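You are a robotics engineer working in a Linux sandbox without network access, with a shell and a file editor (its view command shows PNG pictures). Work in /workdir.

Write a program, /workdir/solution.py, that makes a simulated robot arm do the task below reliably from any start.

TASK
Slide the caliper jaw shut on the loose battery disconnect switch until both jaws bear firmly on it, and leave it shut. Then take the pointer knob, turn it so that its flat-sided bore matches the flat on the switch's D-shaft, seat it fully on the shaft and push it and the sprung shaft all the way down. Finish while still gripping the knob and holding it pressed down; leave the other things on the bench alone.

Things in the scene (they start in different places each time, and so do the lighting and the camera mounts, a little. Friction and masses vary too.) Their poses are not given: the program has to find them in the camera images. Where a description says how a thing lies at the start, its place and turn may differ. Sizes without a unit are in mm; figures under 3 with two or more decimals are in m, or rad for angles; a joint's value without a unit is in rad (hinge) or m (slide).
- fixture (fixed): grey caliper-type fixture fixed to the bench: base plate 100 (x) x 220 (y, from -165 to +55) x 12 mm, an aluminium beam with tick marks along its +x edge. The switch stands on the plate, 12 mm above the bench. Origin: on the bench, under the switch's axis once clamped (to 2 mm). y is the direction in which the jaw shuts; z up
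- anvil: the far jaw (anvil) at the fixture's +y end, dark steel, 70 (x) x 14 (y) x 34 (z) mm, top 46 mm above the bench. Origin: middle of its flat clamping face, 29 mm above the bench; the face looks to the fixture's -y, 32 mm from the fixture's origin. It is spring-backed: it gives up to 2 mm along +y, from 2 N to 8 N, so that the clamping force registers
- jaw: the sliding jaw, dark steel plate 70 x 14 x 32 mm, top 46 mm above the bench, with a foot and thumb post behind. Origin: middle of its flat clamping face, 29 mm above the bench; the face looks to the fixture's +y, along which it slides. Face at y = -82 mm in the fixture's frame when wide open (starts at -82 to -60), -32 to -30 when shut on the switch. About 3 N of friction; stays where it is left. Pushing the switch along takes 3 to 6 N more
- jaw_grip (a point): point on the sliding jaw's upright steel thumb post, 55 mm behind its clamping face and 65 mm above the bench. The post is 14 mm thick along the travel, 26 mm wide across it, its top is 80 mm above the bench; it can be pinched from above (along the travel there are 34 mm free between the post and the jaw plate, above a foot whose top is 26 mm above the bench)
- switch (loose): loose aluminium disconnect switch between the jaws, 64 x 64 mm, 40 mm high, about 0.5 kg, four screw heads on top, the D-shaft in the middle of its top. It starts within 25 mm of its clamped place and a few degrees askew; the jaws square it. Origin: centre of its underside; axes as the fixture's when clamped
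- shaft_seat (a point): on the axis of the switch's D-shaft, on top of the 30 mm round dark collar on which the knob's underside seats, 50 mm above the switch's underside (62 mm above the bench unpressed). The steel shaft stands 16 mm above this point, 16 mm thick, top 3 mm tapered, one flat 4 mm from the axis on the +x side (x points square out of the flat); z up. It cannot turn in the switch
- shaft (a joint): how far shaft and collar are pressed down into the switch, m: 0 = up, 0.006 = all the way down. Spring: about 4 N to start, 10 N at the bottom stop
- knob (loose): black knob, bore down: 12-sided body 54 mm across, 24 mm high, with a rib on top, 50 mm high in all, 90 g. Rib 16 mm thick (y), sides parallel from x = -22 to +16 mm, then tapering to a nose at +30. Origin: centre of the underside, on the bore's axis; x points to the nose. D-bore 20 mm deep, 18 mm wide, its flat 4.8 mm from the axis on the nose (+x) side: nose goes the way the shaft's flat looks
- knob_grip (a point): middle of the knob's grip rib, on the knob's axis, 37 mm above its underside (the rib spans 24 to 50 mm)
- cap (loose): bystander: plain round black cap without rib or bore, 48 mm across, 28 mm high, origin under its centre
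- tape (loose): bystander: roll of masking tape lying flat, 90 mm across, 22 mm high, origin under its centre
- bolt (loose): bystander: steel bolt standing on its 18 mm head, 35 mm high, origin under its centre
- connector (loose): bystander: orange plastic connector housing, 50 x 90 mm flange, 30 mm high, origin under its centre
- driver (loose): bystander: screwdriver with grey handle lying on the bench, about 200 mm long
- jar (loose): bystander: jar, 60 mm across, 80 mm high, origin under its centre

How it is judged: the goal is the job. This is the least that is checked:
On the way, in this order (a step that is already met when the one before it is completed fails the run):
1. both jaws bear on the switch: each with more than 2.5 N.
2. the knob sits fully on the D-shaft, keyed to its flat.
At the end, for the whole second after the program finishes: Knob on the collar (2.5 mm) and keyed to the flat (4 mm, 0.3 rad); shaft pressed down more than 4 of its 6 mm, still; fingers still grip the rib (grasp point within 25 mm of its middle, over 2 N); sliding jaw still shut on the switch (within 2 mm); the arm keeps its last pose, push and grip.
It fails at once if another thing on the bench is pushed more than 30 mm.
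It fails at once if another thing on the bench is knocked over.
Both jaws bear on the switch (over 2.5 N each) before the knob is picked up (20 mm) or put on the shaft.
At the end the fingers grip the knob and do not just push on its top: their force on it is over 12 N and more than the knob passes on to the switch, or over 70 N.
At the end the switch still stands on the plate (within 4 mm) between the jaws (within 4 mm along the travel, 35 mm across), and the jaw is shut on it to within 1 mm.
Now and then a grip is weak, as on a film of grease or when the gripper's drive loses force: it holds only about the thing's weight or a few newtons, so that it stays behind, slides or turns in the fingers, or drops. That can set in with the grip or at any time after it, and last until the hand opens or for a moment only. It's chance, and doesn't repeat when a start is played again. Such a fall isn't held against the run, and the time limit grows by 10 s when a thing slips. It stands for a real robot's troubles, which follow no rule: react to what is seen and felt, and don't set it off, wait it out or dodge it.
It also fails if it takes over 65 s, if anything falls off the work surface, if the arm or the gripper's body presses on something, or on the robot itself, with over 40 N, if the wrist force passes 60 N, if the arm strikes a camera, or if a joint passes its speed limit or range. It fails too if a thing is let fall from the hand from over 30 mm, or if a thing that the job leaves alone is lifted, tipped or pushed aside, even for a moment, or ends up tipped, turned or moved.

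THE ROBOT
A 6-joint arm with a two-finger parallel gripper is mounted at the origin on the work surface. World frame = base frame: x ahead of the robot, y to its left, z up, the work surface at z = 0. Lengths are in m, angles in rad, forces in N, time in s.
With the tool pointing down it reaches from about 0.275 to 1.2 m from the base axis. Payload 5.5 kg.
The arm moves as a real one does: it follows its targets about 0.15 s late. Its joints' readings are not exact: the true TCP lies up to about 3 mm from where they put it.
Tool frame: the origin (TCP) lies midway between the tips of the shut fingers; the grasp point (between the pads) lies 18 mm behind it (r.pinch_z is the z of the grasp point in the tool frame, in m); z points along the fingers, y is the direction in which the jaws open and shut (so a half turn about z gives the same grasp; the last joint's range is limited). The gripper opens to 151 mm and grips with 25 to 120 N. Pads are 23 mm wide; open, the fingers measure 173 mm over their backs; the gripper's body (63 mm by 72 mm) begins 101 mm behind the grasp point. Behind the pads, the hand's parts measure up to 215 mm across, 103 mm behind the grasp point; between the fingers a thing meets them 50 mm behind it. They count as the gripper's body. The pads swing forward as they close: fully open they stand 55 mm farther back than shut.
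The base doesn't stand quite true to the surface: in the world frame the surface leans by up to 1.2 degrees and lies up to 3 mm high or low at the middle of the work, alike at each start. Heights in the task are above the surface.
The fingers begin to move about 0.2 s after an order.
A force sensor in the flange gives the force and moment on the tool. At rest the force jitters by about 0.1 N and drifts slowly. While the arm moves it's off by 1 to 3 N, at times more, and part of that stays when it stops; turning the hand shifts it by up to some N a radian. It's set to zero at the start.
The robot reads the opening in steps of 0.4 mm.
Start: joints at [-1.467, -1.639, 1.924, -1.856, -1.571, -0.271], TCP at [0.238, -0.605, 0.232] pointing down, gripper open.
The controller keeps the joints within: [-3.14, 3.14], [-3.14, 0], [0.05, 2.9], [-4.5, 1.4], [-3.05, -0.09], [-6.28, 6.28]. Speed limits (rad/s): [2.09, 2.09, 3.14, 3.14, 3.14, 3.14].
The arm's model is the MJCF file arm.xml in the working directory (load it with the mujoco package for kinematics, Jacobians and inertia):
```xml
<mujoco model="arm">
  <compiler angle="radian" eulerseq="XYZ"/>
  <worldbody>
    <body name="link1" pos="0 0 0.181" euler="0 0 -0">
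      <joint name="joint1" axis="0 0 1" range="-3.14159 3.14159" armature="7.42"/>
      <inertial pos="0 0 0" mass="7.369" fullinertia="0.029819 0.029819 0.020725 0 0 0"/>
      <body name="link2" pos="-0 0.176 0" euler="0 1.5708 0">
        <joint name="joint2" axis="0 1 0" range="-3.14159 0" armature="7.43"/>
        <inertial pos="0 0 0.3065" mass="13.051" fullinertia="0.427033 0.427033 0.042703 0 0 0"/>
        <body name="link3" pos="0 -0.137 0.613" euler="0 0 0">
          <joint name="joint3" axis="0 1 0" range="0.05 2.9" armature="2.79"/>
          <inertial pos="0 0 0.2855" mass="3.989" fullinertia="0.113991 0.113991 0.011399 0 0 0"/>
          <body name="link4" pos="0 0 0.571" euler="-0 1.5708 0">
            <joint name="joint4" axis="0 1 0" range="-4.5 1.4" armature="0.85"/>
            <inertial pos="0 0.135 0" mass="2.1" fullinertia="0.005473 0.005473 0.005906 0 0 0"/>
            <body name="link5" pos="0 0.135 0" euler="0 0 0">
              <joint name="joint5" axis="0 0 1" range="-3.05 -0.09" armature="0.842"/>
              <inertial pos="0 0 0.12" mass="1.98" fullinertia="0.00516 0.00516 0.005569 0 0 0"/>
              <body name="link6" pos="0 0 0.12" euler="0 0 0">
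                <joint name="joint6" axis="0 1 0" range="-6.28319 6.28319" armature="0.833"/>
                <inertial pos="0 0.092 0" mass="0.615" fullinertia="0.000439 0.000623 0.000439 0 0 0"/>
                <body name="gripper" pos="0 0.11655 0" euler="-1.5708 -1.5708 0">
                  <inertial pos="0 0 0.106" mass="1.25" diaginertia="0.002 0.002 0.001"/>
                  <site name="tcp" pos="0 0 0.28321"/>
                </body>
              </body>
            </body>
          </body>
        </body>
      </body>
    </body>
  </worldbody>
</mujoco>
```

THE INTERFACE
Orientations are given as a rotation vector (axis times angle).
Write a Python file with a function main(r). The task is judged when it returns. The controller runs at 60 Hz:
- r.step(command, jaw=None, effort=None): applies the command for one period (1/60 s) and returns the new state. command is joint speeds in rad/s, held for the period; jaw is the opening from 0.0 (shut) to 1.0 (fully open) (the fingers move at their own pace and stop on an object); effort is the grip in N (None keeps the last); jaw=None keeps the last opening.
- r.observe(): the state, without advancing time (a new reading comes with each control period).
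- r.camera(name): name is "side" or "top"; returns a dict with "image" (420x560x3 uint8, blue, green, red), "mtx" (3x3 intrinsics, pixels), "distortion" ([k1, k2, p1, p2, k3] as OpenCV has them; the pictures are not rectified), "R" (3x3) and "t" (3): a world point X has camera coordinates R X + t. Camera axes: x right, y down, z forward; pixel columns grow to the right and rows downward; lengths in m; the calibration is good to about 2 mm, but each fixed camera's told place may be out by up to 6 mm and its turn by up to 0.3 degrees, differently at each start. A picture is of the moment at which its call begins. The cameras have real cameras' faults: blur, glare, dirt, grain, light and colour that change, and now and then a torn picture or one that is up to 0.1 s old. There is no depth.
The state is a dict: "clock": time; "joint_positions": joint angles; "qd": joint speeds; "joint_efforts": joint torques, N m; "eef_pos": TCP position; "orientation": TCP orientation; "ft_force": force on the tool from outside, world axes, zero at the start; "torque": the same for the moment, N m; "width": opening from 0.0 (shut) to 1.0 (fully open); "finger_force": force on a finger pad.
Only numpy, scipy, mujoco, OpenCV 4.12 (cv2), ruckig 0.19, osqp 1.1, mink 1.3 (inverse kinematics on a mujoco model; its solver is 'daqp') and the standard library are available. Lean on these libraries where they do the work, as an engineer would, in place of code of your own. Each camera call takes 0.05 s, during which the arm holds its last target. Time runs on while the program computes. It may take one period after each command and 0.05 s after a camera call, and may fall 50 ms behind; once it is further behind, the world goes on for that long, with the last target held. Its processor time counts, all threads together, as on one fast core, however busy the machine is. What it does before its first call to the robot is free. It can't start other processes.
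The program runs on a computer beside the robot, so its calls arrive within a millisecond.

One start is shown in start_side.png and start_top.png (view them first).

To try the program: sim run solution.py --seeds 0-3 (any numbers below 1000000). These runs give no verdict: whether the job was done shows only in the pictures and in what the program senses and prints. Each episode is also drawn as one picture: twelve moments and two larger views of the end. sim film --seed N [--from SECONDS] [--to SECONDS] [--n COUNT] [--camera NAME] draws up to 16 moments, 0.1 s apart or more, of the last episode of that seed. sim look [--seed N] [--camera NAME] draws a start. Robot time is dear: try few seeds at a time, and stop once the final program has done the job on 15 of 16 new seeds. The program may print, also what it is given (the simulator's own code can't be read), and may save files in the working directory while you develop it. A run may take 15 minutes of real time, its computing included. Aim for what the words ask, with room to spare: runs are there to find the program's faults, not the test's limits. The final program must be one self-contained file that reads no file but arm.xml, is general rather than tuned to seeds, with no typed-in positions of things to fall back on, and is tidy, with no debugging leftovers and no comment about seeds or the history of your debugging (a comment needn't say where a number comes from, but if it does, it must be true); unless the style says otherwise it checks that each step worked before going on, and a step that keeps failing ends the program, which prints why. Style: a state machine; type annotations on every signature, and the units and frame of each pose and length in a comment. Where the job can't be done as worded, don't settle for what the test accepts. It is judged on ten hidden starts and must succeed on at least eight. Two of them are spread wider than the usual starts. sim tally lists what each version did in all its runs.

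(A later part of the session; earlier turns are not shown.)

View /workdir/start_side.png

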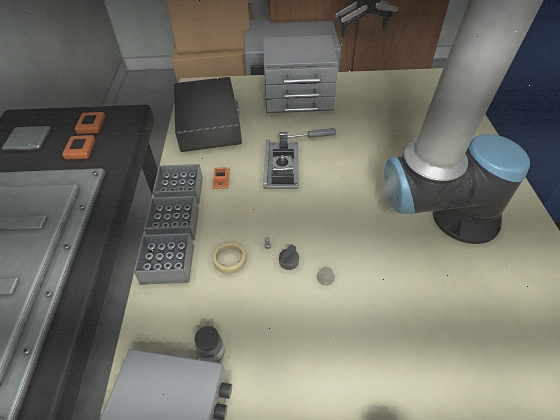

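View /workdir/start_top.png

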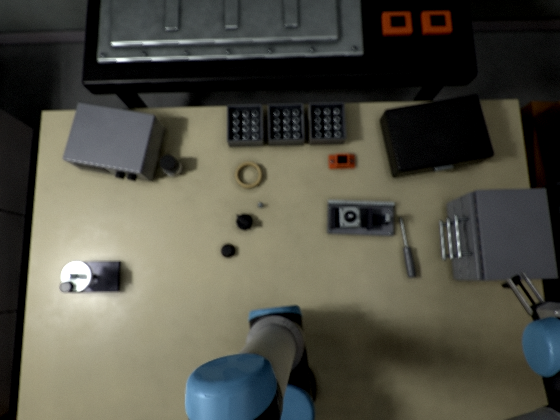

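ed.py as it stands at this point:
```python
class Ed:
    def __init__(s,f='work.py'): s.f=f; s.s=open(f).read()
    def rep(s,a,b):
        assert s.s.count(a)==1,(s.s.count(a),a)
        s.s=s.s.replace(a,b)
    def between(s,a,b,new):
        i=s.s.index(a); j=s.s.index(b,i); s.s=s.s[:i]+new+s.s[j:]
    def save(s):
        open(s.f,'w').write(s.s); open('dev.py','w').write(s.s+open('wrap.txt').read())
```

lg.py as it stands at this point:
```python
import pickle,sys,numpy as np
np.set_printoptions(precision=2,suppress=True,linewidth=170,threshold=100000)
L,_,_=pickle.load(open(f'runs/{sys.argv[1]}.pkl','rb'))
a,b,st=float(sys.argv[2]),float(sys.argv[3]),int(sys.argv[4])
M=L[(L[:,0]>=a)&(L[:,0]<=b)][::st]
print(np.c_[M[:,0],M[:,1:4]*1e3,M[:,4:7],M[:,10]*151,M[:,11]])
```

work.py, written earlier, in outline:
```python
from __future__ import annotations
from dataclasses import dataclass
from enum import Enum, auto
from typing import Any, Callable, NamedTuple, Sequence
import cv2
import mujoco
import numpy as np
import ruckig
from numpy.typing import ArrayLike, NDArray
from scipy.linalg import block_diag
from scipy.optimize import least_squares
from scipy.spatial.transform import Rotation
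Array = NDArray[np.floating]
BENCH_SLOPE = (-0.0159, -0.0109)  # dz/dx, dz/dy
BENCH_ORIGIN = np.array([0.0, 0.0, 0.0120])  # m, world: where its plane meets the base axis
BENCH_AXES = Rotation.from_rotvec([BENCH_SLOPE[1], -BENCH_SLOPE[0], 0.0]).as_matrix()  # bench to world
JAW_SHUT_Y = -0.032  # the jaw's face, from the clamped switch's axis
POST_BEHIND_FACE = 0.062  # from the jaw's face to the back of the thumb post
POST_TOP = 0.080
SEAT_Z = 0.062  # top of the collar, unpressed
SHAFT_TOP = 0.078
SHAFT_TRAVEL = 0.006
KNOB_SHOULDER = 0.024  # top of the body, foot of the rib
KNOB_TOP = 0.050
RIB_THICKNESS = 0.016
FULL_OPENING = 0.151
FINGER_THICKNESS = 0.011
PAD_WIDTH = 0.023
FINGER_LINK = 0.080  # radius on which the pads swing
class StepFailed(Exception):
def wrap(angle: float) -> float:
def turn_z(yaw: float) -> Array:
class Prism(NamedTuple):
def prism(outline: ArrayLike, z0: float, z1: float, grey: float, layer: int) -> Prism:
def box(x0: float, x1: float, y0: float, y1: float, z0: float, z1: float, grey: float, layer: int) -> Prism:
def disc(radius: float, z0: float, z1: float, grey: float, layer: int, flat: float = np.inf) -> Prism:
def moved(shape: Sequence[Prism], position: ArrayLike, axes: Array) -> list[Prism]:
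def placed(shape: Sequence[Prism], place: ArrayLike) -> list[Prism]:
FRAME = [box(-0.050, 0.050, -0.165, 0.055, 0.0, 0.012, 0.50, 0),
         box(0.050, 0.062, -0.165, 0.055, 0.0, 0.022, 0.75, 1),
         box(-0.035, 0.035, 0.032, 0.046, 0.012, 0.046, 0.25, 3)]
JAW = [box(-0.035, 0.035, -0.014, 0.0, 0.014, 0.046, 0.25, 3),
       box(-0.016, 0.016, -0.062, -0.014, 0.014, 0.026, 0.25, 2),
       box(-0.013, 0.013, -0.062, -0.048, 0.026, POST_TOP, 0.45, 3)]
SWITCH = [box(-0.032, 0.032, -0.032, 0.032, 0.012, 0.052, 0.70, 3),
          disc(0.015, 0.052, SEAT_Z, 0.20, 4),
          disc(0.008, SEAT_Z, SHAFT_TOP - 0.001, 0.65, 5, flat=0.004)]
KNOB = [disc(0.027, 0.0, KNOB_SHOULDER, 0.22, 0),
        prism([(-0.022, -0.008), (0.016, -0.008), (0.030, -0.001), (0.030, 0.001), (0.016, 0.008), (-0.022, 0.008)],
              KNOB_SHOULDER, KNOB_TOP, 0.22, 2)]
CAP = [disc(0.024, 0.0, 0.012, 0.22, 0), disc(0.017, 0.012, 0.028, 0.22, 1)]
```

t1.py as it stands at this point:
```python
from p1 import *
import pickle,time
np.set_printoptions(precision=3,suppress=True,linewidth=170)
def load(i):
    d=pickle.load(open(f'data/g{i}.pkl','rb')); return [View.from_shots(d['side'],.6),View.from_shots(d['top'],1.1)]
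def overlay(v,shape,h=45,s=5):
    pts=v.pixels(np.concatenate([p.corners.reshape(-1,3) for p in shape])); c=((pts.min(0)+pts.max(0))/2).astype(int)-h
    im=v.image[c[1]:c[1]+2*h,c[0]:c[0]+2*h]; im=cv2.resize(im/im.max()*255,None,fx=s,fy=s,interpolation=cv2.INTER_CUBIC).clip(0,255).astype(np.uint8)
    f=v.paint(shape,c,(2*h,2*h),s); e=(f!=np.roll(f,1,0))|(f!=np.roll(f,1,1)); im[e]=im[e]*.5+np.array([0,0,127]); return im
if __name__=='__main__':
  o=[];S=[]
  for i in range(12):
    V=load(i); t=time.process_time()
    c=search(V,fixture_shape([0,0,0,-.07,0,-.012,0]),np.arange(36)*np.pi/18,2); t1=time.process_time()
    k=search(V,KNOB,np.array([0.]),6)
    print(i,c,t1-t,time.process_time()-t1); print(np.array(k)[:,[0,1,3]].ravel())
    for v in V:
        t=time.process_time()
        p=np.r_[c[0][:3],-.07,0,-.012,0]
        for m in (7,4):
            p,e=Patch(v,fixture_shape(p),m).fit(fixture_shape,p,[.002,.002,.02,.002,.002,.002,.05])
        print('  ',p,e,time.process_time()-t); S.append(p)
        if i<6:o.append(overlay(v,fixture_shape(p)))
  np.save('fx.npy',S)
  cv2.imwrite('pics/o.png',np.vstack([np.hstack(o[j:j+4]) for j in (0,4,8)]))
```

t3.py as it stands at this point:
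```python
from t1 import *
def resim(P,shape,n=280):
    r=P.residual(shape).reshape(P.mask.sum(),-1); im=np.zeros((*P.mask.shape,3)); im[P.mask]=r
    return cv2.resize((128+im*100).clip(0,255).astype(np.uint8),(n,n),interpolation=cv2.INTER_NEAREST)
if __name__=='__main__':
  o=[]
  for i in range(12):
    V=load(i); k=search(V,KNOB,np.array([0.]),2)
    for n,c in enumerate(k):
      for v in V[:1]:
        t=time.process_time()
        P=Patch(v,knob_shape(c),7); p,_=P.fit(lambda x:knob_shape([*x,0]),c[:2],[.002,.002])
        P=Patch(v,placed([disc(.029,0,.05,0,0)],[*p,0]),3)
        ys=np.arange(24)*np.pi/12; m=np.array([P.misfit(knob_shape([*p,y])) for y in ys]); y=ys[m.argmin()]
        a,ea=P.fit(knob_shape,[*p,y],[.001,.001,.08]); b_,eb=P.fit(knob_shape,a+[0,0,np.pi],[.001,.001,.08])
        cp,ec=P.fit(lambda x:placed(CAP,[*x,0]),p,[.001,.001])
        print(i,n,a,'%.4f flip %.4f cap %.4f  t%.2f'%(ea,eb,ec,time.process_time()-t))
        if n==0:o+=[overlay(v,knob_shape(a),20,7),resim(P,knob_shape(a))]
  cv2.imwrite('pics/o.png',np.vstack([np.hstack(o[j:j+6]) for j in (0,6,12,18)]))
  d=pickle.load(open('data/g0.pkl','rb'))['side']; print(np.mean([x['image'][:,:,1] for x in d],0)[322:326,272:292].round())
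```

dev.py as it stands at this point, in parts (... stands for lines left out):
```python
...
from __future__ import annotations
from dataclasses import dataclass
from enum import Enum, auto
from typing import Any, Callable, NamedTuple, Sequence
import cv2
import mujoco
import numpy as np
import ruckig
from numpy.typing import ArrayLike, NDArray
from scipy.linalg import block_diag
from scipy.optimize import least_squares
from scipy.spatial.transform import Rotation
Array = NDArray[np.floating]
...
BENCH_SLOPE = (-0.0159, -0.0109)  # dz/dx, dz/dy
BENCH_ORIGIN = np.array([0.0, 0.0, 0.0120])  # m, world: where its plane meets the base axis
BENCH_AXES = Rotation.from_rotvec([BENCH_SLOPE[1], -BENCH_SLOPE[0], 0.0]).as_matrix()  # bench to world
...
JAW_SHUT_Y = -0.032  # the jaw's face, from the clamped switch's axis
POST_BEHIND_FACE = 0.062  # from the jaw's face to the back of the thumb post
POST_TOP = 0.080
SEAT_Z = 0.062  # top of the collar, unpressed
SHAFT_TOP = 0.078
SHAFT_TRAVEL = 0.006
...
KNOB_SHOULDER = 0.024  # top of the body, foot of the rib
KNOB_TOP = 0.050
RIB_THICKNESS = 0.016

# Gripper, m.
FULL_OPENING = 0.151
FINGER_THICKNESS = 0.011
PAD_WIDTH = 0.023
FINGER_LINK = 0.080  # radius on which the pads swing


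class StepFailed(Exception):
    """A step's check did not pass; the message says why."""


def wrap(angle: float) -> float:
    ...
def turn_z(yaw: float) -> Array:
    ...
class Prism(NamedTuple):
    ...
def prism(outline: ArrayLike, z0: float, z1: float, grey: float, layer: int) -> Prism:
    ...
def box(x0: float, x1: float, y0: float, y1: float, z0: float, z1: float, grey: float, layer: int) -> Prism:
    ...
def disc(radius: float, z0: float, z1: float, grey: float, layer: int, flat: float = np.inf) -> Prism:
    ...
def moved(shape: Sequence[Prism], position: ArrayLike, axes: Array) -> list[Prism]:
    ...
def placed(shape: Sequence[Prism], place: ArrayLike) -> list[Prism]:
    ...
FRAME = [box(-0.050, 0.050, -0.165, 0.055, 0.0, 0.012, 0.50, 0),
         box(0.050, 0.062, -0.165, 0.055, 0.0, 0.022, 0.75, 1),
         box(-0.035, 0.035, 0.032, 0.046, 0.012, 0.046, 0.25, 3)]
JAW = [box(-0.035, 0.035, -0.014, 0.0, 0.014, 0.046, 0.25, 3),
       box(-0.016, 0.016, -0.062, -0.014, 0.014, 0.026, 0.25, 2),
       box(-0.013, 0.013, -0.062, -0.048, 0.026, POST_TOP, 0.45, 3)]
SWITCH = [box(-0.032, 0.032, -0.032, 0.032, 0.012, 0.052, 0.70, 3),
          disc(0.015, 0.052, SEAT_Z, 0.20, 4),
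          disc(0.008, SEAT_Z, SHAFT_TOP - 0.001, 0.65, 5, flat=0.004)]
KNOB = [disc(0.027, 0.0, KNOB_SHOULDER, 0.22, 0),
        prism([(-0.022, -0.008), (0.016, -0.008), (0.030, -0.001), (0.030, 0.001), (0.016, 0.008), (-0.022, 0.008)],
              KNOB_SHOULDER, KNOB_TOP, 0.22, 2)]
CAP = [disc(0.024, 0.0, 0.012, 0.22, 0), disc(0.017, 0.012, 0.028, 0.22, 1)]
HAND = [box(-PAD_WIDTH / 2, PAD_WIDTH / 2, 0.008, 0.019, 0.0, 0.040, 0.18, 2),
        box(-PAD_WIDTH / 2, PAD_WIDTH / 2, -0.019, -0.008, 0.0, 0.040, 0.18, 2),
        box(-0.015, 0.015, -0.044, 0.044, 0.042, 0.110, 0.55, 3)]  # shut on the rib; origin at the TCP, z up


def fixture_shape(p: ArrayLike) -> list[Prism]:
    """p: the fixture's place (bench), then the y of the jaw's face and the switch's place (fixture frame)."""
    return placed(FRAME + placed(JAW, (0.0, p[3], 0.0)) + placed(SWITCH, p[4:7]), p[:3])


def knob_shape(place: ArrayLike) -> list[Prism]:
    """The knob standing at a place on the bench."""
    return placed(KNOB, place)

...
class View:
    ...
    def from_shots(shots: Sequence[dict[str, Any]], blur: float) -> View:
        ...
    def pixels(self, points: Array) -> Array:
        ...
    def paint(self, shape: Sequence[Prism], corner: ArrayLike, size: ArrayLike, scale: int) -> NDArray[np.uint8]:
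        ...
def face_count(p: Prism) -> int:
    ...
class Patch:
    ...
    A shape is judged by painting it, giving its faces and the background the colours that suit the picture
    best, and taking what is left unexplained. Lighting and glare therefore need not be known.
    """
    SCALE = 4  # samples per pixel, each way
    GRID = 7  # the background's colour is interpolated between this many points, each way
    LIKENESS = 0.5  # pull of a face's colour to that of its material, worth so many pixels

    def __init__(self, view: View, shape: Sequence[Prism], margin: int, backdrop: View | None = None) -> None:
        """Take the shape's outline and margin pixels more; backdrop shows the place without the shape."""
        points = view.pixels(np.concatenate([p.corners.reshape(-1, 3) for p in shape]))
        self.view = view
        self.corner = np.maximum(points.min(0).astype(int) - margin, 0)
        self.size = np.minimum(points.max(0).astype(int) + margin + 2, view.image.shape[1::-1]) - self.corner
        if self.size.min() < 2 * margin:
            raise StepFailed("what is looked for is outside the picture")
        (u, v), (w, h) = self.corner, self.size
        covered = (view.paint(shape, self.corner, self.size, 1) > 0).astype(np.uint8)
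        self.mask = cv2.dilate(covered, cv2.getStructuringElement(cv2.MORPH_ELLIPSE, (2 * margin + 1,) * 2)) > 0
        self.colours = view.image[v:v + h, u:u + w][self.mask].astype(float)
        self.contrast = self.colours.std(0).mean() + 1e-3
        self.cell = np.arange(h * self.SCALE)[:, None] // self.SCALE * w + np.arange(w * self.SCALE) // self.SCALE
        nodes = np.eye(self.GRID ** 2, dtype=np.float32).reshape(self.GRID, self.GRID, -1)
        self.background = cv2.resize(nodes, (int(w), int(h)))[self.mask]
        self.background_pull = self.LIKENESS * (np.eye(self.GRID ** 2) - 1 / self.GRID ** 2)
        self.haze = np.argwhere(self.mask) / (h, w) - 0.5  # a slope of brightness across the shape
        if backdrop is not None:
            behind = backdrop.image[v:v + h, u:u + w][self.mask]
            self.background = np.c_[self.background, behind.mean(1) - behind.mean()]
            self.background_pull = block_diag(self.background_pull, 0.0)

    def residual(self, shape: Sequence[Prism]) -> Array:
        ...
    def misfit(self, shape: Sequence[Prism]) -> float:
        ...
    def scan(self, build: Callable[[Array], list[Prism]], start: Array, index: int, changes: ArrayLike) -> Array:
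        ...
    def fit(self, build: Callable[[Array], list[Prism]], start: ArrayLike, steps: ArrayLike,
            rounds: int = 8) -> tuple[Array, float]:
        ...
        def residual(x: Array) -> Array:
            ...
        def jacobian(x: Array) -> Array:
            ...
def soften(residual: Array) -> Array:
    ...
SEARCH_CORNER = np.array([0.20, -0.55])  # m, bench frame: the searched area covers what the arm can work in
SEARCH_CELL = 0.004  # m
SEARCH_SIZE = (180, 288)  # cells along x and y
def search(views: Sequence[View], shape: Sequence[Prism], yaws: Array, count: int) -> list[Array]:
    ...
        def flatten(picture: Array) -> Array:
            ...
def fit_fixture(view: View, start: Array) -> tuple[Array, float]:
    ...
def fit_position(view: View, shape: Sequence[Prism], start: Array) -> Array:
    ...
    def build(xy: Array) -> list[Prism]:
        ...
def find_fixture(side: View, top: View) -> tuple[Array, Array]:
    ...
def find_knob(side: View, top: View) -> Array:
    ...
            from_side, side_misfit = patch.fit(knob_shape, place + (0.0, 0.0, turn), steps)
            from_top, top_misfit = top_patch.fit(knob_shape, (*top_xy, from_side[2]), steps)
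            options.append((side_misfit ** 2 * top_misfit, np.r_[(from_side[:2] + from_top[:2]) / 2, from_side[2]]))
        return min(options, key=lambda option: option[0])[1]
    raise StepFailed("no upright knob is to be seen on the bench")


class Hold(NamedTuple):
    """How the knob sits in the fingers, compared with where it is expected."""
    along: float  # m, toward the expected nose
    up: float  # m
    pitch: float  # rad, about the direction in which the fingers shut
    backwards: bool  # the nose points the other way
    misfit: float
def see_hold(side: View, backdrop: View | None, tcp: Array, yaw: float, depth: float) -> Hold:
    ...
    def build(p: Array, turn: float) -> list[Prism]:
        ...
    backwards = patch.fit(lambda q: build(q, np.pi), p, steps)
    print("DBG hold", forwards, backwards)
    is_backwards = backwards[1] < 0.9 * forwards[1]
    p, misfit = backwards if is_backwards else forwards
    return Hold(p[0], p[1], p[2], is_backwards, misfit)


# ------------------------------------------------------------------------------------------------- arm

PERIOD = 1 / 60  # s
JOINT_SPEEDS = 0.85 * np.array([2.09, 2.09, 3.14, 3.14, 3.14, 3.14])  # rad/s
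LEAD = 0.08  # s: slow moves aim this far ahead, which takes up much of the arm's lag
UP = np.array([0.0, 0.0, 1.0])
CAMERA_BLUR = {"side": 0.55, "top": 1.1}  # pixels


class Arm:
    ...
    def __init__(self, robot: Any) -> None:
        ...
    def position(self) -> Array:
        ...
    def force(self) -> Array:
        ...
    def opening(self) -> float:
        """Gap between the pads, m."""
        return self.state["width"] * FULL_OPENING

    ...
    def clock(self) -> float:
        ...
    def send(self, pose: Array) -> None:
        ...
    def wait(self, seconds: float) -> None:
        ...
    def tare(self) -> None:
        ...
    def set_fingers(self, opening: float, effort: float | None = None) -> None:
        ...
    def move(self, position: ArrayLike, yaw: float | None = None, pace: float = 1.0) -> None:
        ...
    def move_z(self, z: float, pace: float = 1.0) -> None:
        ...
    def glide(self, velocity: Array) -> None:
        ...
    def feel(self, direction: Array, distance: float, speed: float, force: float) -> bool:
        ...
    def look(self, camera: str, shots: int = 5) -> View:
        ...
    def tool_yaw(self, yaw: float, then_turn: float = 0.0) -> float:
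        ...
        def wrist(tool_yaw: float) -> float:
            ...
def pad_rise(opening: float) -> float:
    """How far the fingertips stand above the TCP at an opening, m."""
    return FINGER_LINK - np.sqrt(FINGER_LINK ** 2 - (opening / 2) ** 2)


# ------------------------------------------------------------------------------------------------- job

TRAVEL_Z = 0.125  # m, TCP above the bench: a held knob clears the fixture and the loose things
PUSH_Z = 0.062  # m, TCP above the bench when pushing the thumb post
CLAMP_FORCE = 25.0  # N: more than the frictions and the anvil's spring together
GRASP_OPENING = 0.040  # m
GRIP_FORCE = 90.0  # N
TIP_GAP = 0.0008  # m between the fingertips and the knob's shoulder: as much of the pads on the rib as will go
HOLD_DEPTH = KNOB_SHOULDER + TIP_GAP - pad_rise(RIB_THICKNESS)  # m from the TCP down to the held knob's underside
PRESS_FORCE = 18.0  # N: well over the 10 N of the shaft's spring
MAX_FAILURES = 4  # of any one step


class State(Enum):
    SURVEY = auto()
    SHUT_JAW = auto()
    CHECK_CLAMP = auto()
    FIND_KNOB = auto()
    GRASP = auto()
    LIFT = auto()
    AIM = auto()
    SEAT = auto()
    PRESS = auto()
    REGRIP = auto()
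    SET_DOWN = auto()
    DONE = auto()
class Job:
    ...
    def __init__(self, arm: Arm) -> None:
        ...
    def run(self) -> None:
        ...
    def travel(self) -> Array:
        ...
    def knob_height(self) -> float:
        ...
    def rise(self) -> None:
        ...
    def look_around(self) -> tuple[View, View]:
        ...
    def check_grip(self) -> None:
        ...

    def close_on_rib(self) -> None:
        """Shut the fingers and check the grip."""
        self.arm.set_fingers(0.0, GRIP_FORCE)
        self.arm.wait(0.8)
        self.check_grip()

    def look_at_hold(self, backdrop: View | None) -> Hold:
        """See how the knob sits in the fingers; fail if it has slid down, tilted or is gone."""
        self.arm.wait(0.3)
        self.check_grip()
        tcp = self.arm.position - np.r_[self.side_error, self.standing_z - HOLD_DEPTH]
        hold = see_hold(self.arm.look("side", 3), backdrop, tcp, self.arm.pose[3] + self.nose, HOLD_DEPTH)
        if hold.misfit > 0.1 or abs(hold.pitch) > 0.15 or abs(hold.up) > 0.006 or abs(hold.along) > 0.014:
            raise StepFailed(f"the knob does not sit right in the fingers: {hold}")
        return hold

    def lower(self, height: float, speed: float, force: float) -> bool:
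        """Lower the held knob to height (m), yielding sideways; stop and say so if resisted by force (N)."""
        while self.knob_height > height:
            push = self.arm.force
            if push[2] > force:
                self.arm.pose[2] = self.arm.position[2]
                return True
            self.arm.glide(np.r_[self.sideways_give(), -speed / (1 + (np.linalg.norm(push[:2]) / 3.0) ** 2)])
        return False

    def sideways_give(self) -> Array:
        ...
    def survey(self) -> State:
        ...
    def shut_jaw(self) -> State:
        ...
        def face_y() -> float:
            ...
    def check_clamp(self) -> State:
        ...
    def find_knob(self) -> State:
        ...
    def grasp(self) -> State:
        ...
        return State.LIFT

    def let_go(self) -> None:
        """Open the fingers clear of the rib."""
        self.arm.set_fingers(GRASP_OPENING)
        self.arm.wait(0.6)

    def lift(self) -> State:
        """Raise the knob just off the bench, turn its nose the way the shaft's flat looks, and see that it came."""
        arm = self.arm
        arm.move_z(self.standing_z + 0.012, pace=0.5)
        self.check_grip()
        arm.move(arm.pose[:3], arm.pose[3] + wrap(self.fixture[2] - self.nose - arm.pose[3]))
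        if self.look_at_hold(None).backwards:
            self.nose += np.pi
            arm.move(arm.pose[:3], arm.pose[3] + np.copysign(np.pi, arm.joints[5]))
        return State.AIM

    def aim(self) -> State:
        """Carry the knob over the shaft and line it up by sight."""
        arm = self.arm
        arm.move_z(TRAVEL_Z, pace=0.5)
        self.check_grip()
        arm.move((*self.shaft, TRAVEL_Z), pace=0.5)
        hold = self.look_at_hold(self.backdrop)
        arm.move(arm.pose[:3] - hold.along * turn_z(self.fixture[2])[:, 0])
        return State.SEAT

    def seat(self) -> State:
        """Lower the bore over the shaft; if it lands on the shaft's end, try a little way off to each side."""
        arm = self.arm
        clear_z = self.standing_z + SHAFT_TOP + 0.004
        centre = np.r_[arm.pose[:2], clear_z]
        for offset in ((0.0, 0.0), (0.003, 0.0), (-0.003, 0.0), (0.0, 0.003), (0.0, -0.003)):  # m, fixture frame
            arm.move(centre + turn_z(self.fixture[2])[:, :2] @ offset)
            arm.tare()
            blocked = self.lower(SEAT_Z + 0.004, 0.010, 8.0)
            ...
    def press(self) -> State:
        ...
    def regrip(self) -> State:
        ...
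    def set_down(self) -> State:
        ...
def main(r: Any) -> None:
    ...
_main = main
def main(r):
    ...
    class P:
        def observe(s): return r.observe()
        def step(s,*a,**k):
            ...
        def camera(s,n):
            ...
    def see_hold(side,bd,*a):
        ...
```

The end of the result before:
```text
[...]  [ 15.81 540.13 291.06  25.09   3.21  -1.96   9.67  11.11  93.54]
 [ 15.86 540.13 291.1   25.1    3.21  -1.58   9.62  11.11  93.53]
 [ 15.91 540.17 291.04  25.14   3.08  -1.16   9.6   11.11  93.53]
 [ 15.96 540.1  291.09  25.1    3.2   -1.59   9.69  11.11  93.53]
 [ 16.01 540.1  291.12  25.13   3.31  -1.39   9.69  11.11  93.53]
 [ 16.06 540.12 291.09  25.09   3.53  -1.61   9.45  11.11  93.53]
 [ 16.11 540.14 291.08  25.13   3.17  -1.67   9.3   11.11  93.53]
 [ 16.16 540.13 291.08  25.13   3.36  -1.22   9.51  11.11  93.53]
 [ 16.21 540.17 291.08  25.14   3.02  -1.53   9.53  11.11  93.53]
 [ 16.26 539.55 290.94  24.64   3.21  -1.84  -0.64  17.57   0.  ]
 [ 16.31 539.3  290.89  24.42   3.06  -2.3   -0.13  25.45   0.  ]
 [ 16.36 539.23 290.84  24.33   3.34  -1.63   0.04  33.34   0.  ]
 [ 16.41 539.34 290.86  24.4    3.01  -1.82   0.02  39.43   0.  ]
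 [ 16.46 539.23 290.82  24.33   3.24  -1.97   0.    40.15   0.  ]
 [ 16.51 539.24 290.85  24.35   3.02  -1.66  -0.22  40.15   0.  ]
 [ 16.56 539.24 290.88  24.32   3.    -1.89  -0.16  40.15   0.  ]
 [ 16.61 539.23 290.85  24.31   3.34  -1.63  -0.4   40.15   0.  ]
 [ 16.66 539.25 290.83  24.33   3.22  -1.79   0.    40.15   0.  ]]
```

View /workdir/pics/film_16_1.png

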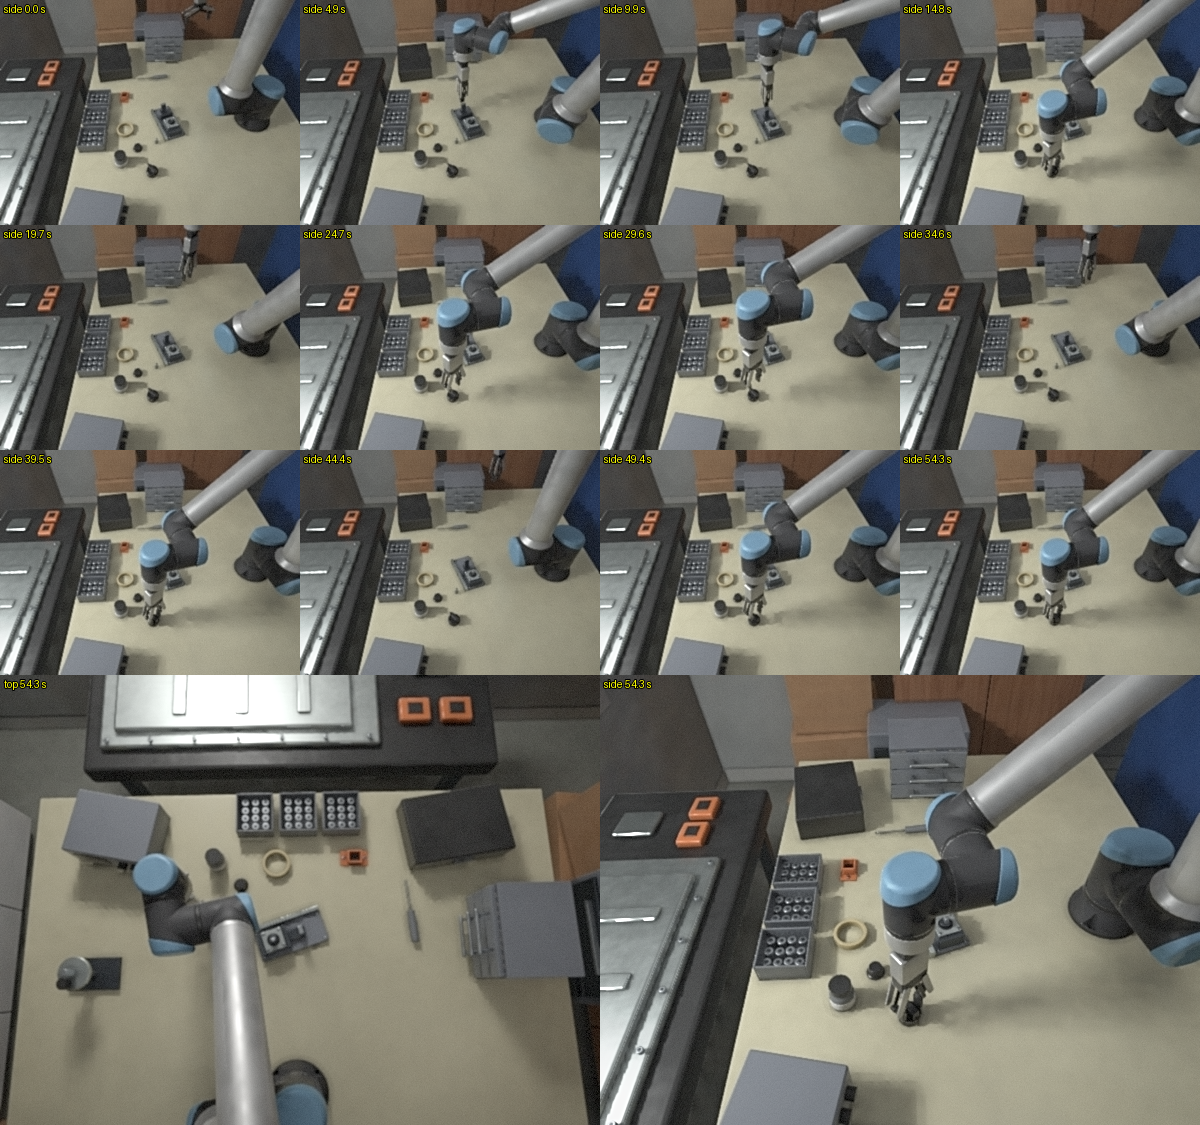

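```bash
cd /workdir; python - <<'E'
from ed import *
e=Ed()
e.rep("FINGER_LINK = 0.080  # radius on which the pads swing","FINGER_LINK = 0.080  # radius on which the pads swing\nFINGER_FLEX = 5.3e-5  # m/N by which the opening reads low under the grip")
e.rep('''"""Gap between the pads, m."""
        return self.state["width"] * FULL_OPENING''','''"""Gap between the pads, m."""
        return self.state["width"] * FULL_OPENING + FINGER_FLEX * self.state["finger_force"]''')
e.rep("TIP_GAP = 0.0008","TIP_GAP = 0.0010")
e.rep("MAX_FAILURES = 4","MAX_FAILURES = 2")
e.save()
E
time sim run dev.py --seeds 0-1
```

```text
seed 0: ran (34.26 s, 1.79 s of it while the program computed)
  peaks (forces smoothed over 0.04 s; joint_speed as a share of its limit): {'wrist_N': 27.81, 'joint_speed': 0.85}
  printed:
    LOG runs/7778894113.pkl
    DBG SURVEY 0.0
    DBG misfit 0.04713588448518614
    DBG fixture [ 0.4438 -0.0061 -0.3357 -0.061   0.0006 -0.0046 -0.0767] [ 0.0031 -0.0021]
    DBG SHUT_JAW 0.0
    DBG stop -0.0336312857149037 [-0.5429 -9.5268 -5.5153]
    DBG rest -0.03505033808501011
    DBG CHECK_CLAMP 9.5
    DBG clamp [ 0.4442 -0.006  -0.3373 -0.0299 -0.      0.0027  0.0073]
    DBG shaft [ 0.4462 -0.0111] [-0.0019 -0.0056]
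    DBG FIND_KNOB 9.7
    DBG kn 0.024568983378850464 0.04689927438532899
    DBG knob [0.5389 0.2906 4.4321]
    DBG GRASP 9.7
    DBG shoulder True -0.00033564335868328105
    DBG LIFT 15.92
    DBG hold (array([-0.0038,  0.0077, -0.0174, -0.0036,  0.0086]), 0.07353578419644594) (array([-0.0017,  0.0078,  0.1329, -0.004 ,  0.0112]), 0.07466662855392013)
    17.9 s: LIFT failed: the knob does not sit right in the fingers: Hold(along=np.float64(-0.0038219343019633024), up=np.float64(0.007708043038418299), pitch=np.float64(-0.01740010283843941), backwards=False, misfit=0.07353578419644594)
    DBG SET_DOWN 17.95
    DBG FIND_KNOB 20.27
    DBG kn 0.02041699051444455 0.06023393758715909
    DBG knob [0.5352 0.2894 5.9112]
    DBG GRASP 23.96
    DBG shoulder True -0.00034535341205594455
    DBG LIFT 31.61
    DBG hold (array([-0.0013,  0.0077, -0.0229, -0.0036,  0.0077]), 0.07982398349649412) (array([ 0.0004,  0.0072,  0.0853, -0.0038,  0.0105]), 0.08328842576165223)
    32.7 s: LIFT failed: the knob does not sit right in the fingers: Hold(along=np.float64(-0.0012852864064197666), up=np.float64(0.007729610085001131), pitch=np.float64(-0.022916045743468307), backwards=False, misfit=0.07982398349649412)
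    Giving up: LIFT failed 2 times.
seed 1: ran (33.22 s, 1.77 s of it while the program computed)
  peaks (forces smoothed over 0.04 s; joint_speed as a share of its limit): {'wrist_N': 33.74, 'joint_speed': 0.76}
  printed:
    LOG runs/7778893428.pkl
    DBG SURVEY 0.0
    DBG misfit 0.047629766374354524
    DBG fixture [ 0.4493  0.0607  0.3171 -0.0744  0.0021 -0.0164  0.0068] [-0.0045  0.0034]
    DBG SHUT_JAW 0.0
    DBG stop -0.03528100580653132 [ 5.7379 -8.2609 -7.6804]
    DBG rest -0.036665790400597795
    DBG CHECK_CLAMP 10.03
    DBG clamp [ 0.4492  0.0612  0.3194 -0.0309  0.0016  0.0018  0.0062]
    DBG shaft [0.4478 0.0601] [ 0.0022 -0.0067]
    DBG FIND_KNOB 10.22
    DBG kn 0.025007528498593955 0.05810365921379084
    DBG knob [0.5637 0.2972 5.4379]
    DBG GRASP 10.22
    DBG shoulder True -0.00034147994538715615
    DBG LIFT 16.37
    18.2 s: LIFT failed: the fingers stand 13.4 mm apart, so they are not on the rib
    DBG SET_DOWN 18.2
    DBG FIND_KNOB 19.37
    DBG kn 0.01934824391328673 0.06193789545618296
    DBG knob [0.5604 0.2949 0.3196]
    DBG GRASP 23.05
    DBG shoulder True -0.00034675538080968307
    DBG LIFT 30.75
    DBG hold (array([-0.0007,  0.0028,  0.0077,  0.0018,  0.0283]), 0.1040156785315585) (array([-0.0013,  0.002 , -0.0359,  0.0021,  0.0243]), 0.10885599541297815)
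    31.6 s: LIFT failed: the knob does not sit right in the fingers: Hold(along=np.float64(-0.0006729946828501525), up=np.float64(0.0028292785188082457), pitch=np.float64(0.007710533321246567), backwards=False, misfit=0.1040156785315585)
    Giving up: LIFT failed 2 times.
seed 0 drawn, picture: /workdir/pics/film_18_0.png
seed 1 drawn, picture: /workdir/pics/film_18_1.png
2 run

real	3m10.020s
user	0m0.075s
sys	0m0.033s
```

```bash
cd /workdir; python lg.py 7778893428 15.9 19.4 4; cat > h.py <<'E'
from work import *
import work,pickle,sys,glob
from t1 import overlay
from t3 import resim
cv2.setNumThreads(1)
def holds(name):
    L,shots,H=pickle.load(open(f'runs/{name}.pkl','rb'))
    for n,bd,a in H:
        v=View.from_shots([s[2] for s in shots[n-3:n]],.55)
        b=View.from_shots([s[2] for s in shots[10:15]],.55) if bd else None
        yield v,b,a
if __name__=='__main__':
  o=[]
  for name in sys.argv[1:]:
    for v,b,a in holds(name):
        h=see_hold(v,b,*a); tcp,yaw,depth=a[:3]
        knob=moved(moved(KNOB,(0,0,-depth),turn_z(np.pi*h.backwards)),(h.along,0,h.up),Rotation.from_euler('y',h.pitch).as_matrix())
        sh=moved(knob,tcp,turn_z(yaw))
        c=v.pixels(tcp); im=cv2.getRectSubPix(v.image,(56,56),(c[0],c[1]-4))
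        o+=[cv2.resize(im/im.max()*255,None,fx=5,fy=5,interpolation=cv2.INTER_CUBIC).clip(0,255).astype(np.uint8),overlay(v,sh,28,5)]
  while len(o)%6:o.append(o[0]*0)
  cv2.imwrite('pics/o.png',np.vstack([np.hstack(o[j:j+6]) for j in range(0,len(o),6)]))
E
python h.py 7778894113 7778893428
```

View /workdir/pics/o.png

```text
[[ 15.9  564.01 297.42  23.99   1.07   1.23  -0.21  20.43   0.  ]
 [ 15.97 564.62 297.56  24.68  -4.99  -0.02  24.    11.47  86.46]
 [ 16.03 564.85 297.6   24.86  -0.54   0.95  10.38  11.11  93.58]
 [ 16.1  564.89 297.6   24.87   0.3    1.11  10.78  11.11  93.58]
 [ 16.17 564.89 297.59  24.88   0.22   1.07  10.63  11.11  93.58]
 [ 16.23 564.91 297.63  24.88  -0.04   1.    10.53  11.11  93.58]
 [ 16.3  564.89 297.62  24.86  -0.03   1.17  10.38  11.11  93.58]
 [ 16.37 564.93 297.59  24.87  -0.07   0.87  10.55  11.11  93.58]
 [ 16.43 564.9  297.63  24.88   0.05   1.09  10.42  11.11  93.57]
 [ 16.5  564.86 297.64  24.96   2.04   1.38   4.64  11.11  92.91]
 [ 16.57 564.25 297.51  25.18   0.23   1.    -2.    11.11  92.02]
 [ 16.63 563.84 297.4   26.63   1.08   1.3   -1.87  11.11  92.02]
 [ 16.7  563.95 297.45  29.4    0.85   1.23  -1.3   11.11  92.02]
 [ 16.77 564.08 297.52  32.23   1.08   0.92  -0.71  11.11  92.03]
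 [ 16.83 564.2  297.58  34.19   1.23   1.39  -1.62  11.11  92.03]
 [ 16.9  564.21 297.56  35.24   1.49   1.14  -1.15  11.11  92.03]
 [ 16.97 564.2  297.56  35.66   0.9    0.65   0.38  11.11  87.96]
 [ 17.03 564.16 297.53  35.86   1.46   0.95  -1.01   8.24  97.7 ]
 [ 17.1  564.14 297.53  35.92   1.01   1.78  -1.4    8.24  97.7 ]
 [ 17.17 564.17 297.55  36.     1.7    1.98  -1.28   8.24  97.7 ]
 [ 17.23 564.14 297.52  35.98   1.78   1.28  -1.79   8.24  97.7 ]
 [ 17.3  564.13 297.55  36.     1.86   1.7   -1.82   8.24  97.7 ]
 [ 17.37 564.1  297.59  36.     1.56   1.28  -2.72   8.24  97.7 ]
 [ 17.43 564.11 297.53  35.99   1.23   2.73  -1.63   8.24  97.71]
 [ 17.5  564.11 297.53  35.96   2.21   3.79  -1.96   8.24  97.72]
 [ 17.57 564.11 297.54  35.99   1.27   4.22  -1.54   8.24  97.73]
 [ 17.63 564.12 297.54  36.     1.     3.94  -1.36   8.24  97.75]
 [ 17.7  564.1  297.53  35.98   2.14   6.29  -1.94   8.24  97.78]
 [ 17.77 564.11 297.53  36.01   0.44   4.92  -1.08   8.24  97.8 ]
 [ 17.83 564.1  297.52  35.97   1.22   5.82  -1.21   8.24  97.8 ]
 [ 17.9  564.15 297.53  36.     1.58   5.82  -1.37   8.24  97.81]
 [ 17.97 564.13 297.53  35.99   1.44   5.73  -1.32   8.24  97.81]
 [ 18.03 564.12 297.53  35.99   0.99   5.53  -1.2    8.24  97.81]
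 [ 18.1  564.13 297.52  36.01   1.45   5.5   -1.21   8.24  97.81]
 [ 18.17 564.13 297.53  35.96   0.99   5.3   -1.03   8.24  97.81]
 [ 18.23 564.11 297.53  35.96   0.97   5.31  -1.08   8.24  97.81]
 [ 18.3  564.12 297.51  35.98   1.14   5.41  -1.19   8.24  97.81]
 [ 18.37 564.14 297.53  36.     1.34   5.25  -0.75   8.24  97.81]
 [ 18.43 564.12 297.53  36.     0.82   5.1   -1.4    8.24  97.81]
 [ 18.5  564.09 297.56  35.98   0.95   5.2   -0.95   8.24  97.81]
 [ 18.57 564.1  297.55  35.97   0.88   5.43  -0.75   8.24  97.81]
 [ 18.63 564.14 297.54  35.94   1.25   5.6   -0.69   8.24  97.81]
 [ 18.7  564.18 297.54  35.39   1.33   5.35  -0.8    8.24  97.81]
 [ 18.77 564.28 297.55  34.71   0.92   6.18   6.36   8.24  98.88]
 [ 18.83 564.48 297.64  34.66  -0.53   5.59   5.8    8.24  98.87]
 [ 18.9  564.4  297.61  34.73   0.83   5.03   2.89   8.24  98.37]
 [ 18.97 564.31 297.55  34.79   1.22   5.08   1.16   8.24  98.16]
 [ 19.03 564.16 297.55  34.73   0.75   4.89  -0.12  17.21   0.  ]
 [ 19.1  564.18 297.54  34.76   1.2    5.59  -0.21  27.96   0.  ]
 [ 19.17 564.2  297.54  34.83   1.04   5.04  -0.13  38.36   0.  ]
 [ 19.23 564.18 297.55  34.79   1.2    5.04  -0.56  40.15   0.  ]
 [ 19.3  564.2  297.5   34.8    0.94   5.16  -0.22  40.15   0.  ]
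 [ 19.37 564.16 297.54  34.78   1.01   4.89  -0.26  40.15   0.  ]]
DBG hold (array([-0.004,  0.008, -0.017, -0.004,  0.009]), 0.07353578419644594) (array([-0.002,  0.008,  0.133, -0.004,  0.011]), 0.07466662855392013)
DBG hold (array([-0.001,  0.008, -0.023, -0.004,  0.008]), 0.07982398349649412) (array([ 0.   ,  0.007,  0.085, -0.004,  0.011]), 0.08328842576165223)
DBG hold (array([-0.001,  0.003,  0.008,  0.002,  0.028]), 0.1040156785315585) (array([-0.001,  0.002, -0.036,  0.002,  0.024]), 0.10885599541297815)
```

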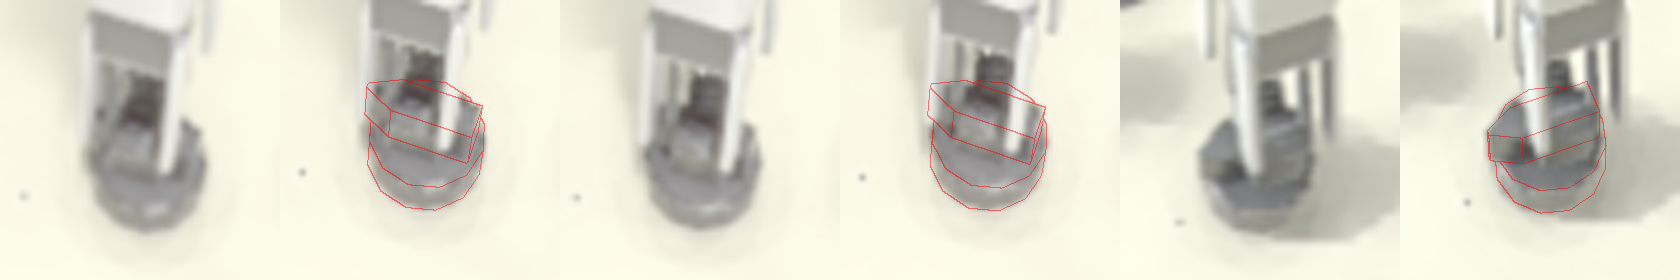

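```bash
cd /workdir; cat work.py > exp.py; cat >> exp.py <<'E'


def main(r):
    cv2.setNumThreads(1)
    arm=Arm(r); J=Job(arm); J.survey(); J.shut_jaw()
    tr=J.travel; c=np.r_[J.clamped_at,0]-tr*(0.032+0.055)
    def touch(sgn,z,start):
        arm.move((*(c-sgn*tr*start)[:2],0.095)); arm.move_z(z); arm.wait(.2)
        for _ in range(400):
            arm.glide(sgn*tr*0.004)
            if arm.state['finger_force']>0.3: break
        print('touch',sgn,z,(arm.position-c)@tr*1000); arm.move(arm.pose[:3]-sgn*tr*.003); arm.move_z(.095)
    for z in (0.062,0.072):
        touch(1,z,0.022); touch(-1,z,0.034)
E
sim run exp.py --seeds 0-0
```

```text
seed 0: ran (28.71 s, 0.81 s of it while the program computed)
  peaks (forces smoothed over 0.04 s; joint_speed as a share of its limit): {'wrist_N': 28.97, 'joint_speed': 0.43}
  printed:
    DBG misfit 0.04713588448518614
    DBG fixture [ 0.443844   -0.006097   -0.33571357 -0.06097052  0.00060582 -0.00457318
     -0.07666698] [ 0.00308786 -0.00206079]
    DBG stop -0.03365559818171168 [ -0.55334529 -10.44443438  -5.6608398 ]
    DBG rest -0.03488656311840588
    touch 1 0.062 -18.482715825779515
    touch -1 0.062 17.277638007209067
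    touch 1 0.072 -18.811052110174884
    touch -1 0.072 17.050573017702188
seed 0 drawn, picture: /workdir/pics/film_19_0.png
1 run
```

```bash
cd /workdir; python - <<'E'
from ed import *
e=Ed()
e.between("HAND = [","\n\n\ndef fixture_shape",'''HAND = [box(-0.012, 0.012, -0.019, 0.019, 0.0, 0.040, 0.2, 0),  # envelope when shut on the rib; origin at the TCP, z up
        box(-0.019, 0.019, -0.044, 0.044, 0.036, 0.110, 0.5, 1)]''')
e.rep("PAD_WIDTH = 0.023\n","")
e.rep('''    def __init__(self, view: View, shape: Sequence[Prism], margin: int, backdrop: View | None = None) -> None:
        """Take the shape's outline and margin pixels more; backdrop shows the place without the shape."""''',
'''    def __init__(self, view: View, shape: Sequence[Prism], margin: int,
                 in_front: Sequence[Prism] = (), backdrop: View | None = None) -> None:
        """Take the shape and margin pixels more, less what is in front; backdrop shows the place without either."""''')
e.rep("        self.colours = view.image","        self.mask &= view.paint(in_front, self.corner, self.size, 1) == 0\n        self.colours = view.image")
e.between("class Hold(","\n\n# ------------------------------------------------------------------------------------------------- arm",'''def see_hold(side: View, backdrop: View | None, tcp: Array, yaw: float, depth: float) -> Array:
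    """How far the held knob seems displaced, as a level (x, y) shift in m, bench frame.

    It is expected depth (m) below tcp (m, bench frame as this camera has it) with its nose at yaw. The hand hides
    most of the rib, so it is the rim of the body that is measured.
    """
    def build(shift: Array) -> list[Prism]:
        return moved(KNOB, tcp + (*shift, -depth), turn_z(yaw))

    hand = moved(HAND, tcp, turn_z(yaw))
    shift = np.zeros(2)
    patch = Patch(side, build(shift), 8, hand, backdrop)
    for index in (1, 0, 1):
        shift = patch.scan(build, shift, index, np.arange(-0.012, 0.013, 0.002))
    shift, misfit = Patch(side, build(shift), 4, hand, backdrop).fit(build, shift, (0.001, 0.001))
    print("DBG hold", shift, misfit)
    if misfit > 0.12:
        raise StepFailed(f"the knob is not to be seen in the fingers (misfit {misfit:.2f})")
    return shift
''')
e.between("    def look_at_hold","    def lower(",'''    def look_at_hold(self, backdrop: View | None = None) -> Array:
        """The held knob's apparent level shift from where it belongs in the fingers; m, bench frame."""
        self.arm.wait(0.25)
        self.check_grip()
        tcp = self.arm.position - np.r_[self.side_error, self.standing_z - HOLD_DEPTH]
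        return see_hold(self.arm.look("side", 3), backdrop, tcp, self.arm.pose[3] + self.nose, HOLD_DEPTH)

''')
e.between("    def lift(","    def seat(",'''    def lift(self) -> State:
        """Raise the knob just off the bench and see that it came with the fingers."""
        before = self.look_at_hold()
        self.arm.move_z(self.standing_z + 0.015, pace=0.5)
        slip = np.linalg.norm(self.look_at_hold() - before)
        if slip > 0.0025:
            raise StepFailed(f"the knob has slipped in the fingers, seemingly by {1000 * slip:.0f} mm")
        return State.AIM

    def aim(self) -> State:
        """Carry the knob over the shaft, nose the way the shaft's flat looks, and line it up by sight."""
        arm = self.arm
        arm.move_z(TRAVEL_Z, pace=0.5)
        self.check_grip()
        arm.move((*self.shaft, TRAVEL_Z), arm.pose[3] + wrap(self.fixture[2] - self.nose - arm.pose[3]), pace=0.5)
        # The pads centre the rib, so the knob can only be off along the rib, or have slid down.
        rib, sight = turn_z(self.fixture[2])[:, 0], arm.position - self.backdrop.eye
        along, down = np.linalg.solve(np.c_[rib[:2], sight[:2] / sight[2]], self.look_at_hold(self.backdrop))
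        print("DBG aim", along, down)
        if abs(along) > 0.014 or abs(down) > 0.005:
            raise StepFailed(f"the knob has slipped: it is {1000 * along:.0f} mm along and {1000 * down:.0f} mm down")
        arm.move(arm.pose[:3] - along * rib)
        return State.SEAT

''')
e.rep("TRAVEL_Z = 0.125","TRAVEL_Z = 0.120")
e.rep("+ 1.0)]","+ 0.5)]")
e.save()
E
cat > h.py <<'E'
from work import *
import work,pickle,sys,glob
from t1 import overlay
cv2.setNumThreads(1)
np.set_printoptions(precision=4)
def holds(name):
    L,shots,H=pickle.load(open(f'runs/{name}.pkl','rb'))
    for n,bd,a in H:
        v=View.from_shots([s[2] for s in shots[n-3:n]],.55)
        b=View.from_shots([s[2] for s in shots[10:15]],.55) if bd else None
        yield v,b,a
if __name__=='__main__':
  o=[]
  for name in sys.argv[1:]:
    for v,b,a in holds(name):
        tcp,yaw,depth=a[:3]
        try: h=see_hold(v,b,*a)
        except StepFailed as e: print(e); h=np.zeros(2)
        sh=moved(KNOB[:1],tcp+(*h,-depth),turn_z(yaw))
        c=v.pixels(tcp).astype(int)-(25,26); im=v.image[c[1]:c[1]+50,c[0]:c[0]+50]
        im=cv2.resize(im/im.max()*255,None,fx=6,fy=6,interpolation=cv2.INTER_CUBIC).clip(0,255).astype(np.uint8)
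        for s_,col in((sh,(0,0,127)),(moved(HAND,tcp,turn_z(yaw)),(0,127,0))):
            f=v.paint(s_,c,(50,50),6)>0; e=(f!=np.roll(f,1,0))|(f!=np.roll(f,1,1)); im[e]=im[e]*.5+col
        o.append(im)
  while len(o)%6:o.append(o[0]*0)
  cv2.imwrite('pics/o.png',np.vstack([np.hstack(o[j:j+6]) for j in range(0,len(o),6)]))
E
python h.py 7778894113 7778893428 && sim run dev.py --seeds 0-1
```

```text
DBG hold [-0.004  -0.0026] 0.02191578109541041
DBG hold [-0.0015 -0.0036] 0.01887170406229591
DBG hold [-0.     -0.0013] 0.032067760929182954
seed 0: ran (26.62 s, 1.07 s of it while the program computed)
  peaks (forces smoothed over 0.04 s; joint_speed as a share of its limit): {'wrist_N': 27.85, 'joint_speed': 0.85}
  printed:
    LOG runs/8196758765.pkl
    DBG SURVEY 0.0
    DBG misfit 0.04713588448518614
    DBG fixture [ 0.4438 -0.0061 -0.3357 -0.061   0.0006 -0.0046 -0.0767] [ 0.0031 -0.0021]
    DBG SHUT_JAW 0.0
    DBG stop -0.03363083682217183 [-0.0262 -9.7658 -5.4242]
    DBG rest -0.035300609718217205
    DBG CHECK_CLAMP 9.43
    DBG clamp [ 0.4442 -0.006  -0.3369 -0.03   -0.0001  0.0026  0.0046]
    DBG shaft [ 0.4461 -0.0114] [-0.002  -0.0059]
    DBG FIND_KNOB 9.62
    DBG kn 0.024568983378850464 0.04689927438532899
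    DBG knob [0.5388 0.2903 4.4321]
    DBG GRASP 9.62
    DBG shoulder True -0.00033879512370377923
    DBG LIFT 15.79
    DBG hold [-0.0015 -0.0004] 0.028523101171720047
    DBG hold [-0.0014 -0.001 ] 0.02641907606070701
    DBG AIM 16.91
    DBG hold [-0.0029 -0.0012] 0.034575424916678706
    DBG aim -0.0026559140833466374 -0.002211843007436602
    DBG SEAT 20.11
    DBG seat (0.0, 0.0) False 0.06590440939083443 [-0.0001  0.     -0.0161] [ 0.0595 -0.2225  0.1071]
    DBG PRESS 22.56
    DBG press 0.056668347925836624 [-1.4015  1.2675 14.5986] [ 0.0031 -0.      0.0809]
    25.3 s: done; the knob is seated and held down with 15 N.
seed 1: ran (41.85 s, 1.63 s of it while the program computed)
  peaks (forces smoothed over 0.04 s; joint_speed as a share of its limit): {'wrist_N': 33.8, 'joint_speed': 0.76}
  printed:
    LOG runs/8196754699.pkl
    DBG SURVEY 0.0
    DBG misfit 0.047629766374354524
    DBG fixture [ 0.4493  0.0607  0.3171 -0.0744  0.0021 -0.0164  0.0068] [-0.0045  0.0034]
    DBG SHUT_JAW 0.0
    DBG stop -0.03528020157148282 [ 5.8554 -7.4977 -7.7894]
    DBG rest -0.036943580433347514
    DBG CHECK_CLAMP 10.02
    DBG clamp [ 0.4491  0.0612  0.3198 -0.0308  0.0016  0.0018  0.0014]
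    DBG shaft [0.4479 0.0599] [ 0.0023 -0.0069]
    DBG FIND_KNOB 10.22
    DBG kn 0.025007528498593955 0.05810365921379084
    DBG knob [0.5638 0.297  5.4379]
    DBG GRASP 10.22
    DBG shoulder True -0.00035756094433413155
    DBG LIFT 16.36
    DBG hold [-0.003  -0.0035] 0.025485176773851505
    17.5 s: LIFT failed: the grip is only 19 N
    DBG SET_DOWN 17.48
    DBG FIND_KNOB 19.86
    DBG kn 0.024637502749319255 0.06053985907160331
    DBG knob [0.5607 0.2942 5.4143]
    DBG GRASP 23.57
    DBG shoulder True -0.0002823901626870934
    DBG LIFT 31.28
    DBG hold [-0.0035 -0.0033] 0.03358133167388918
    DBG hold [-0.0038 -0.0039] 0.03845944749296468
    DBG AIM 32.4
    DBG hold [-0.002  -0.0022] 0.05065587521385186
    DBG aim -0.0017624376859569513 -0.0019724257887222593
    DBG SEAT 35.38
    DBG seat (0.0, 0.0) False 0.0658548022015707 [-0.      0.0001 -0.0161] [ 0.0394 -0.1983  0.15  ]
    DBG PRESS 37.83
    DBG press 0.05669037410148186 [-1.3319  0.9416 14.5619] [ 0.002  -0.0002  0.081 ]
    40.5 s: done; the knob is seated and held down with 15 N.
seed 0 drawn, picture: /workdir/pics/film_21_0.png
seed 1 drawn, picture: /workdir/pics/film_21_1.png
2 run
```

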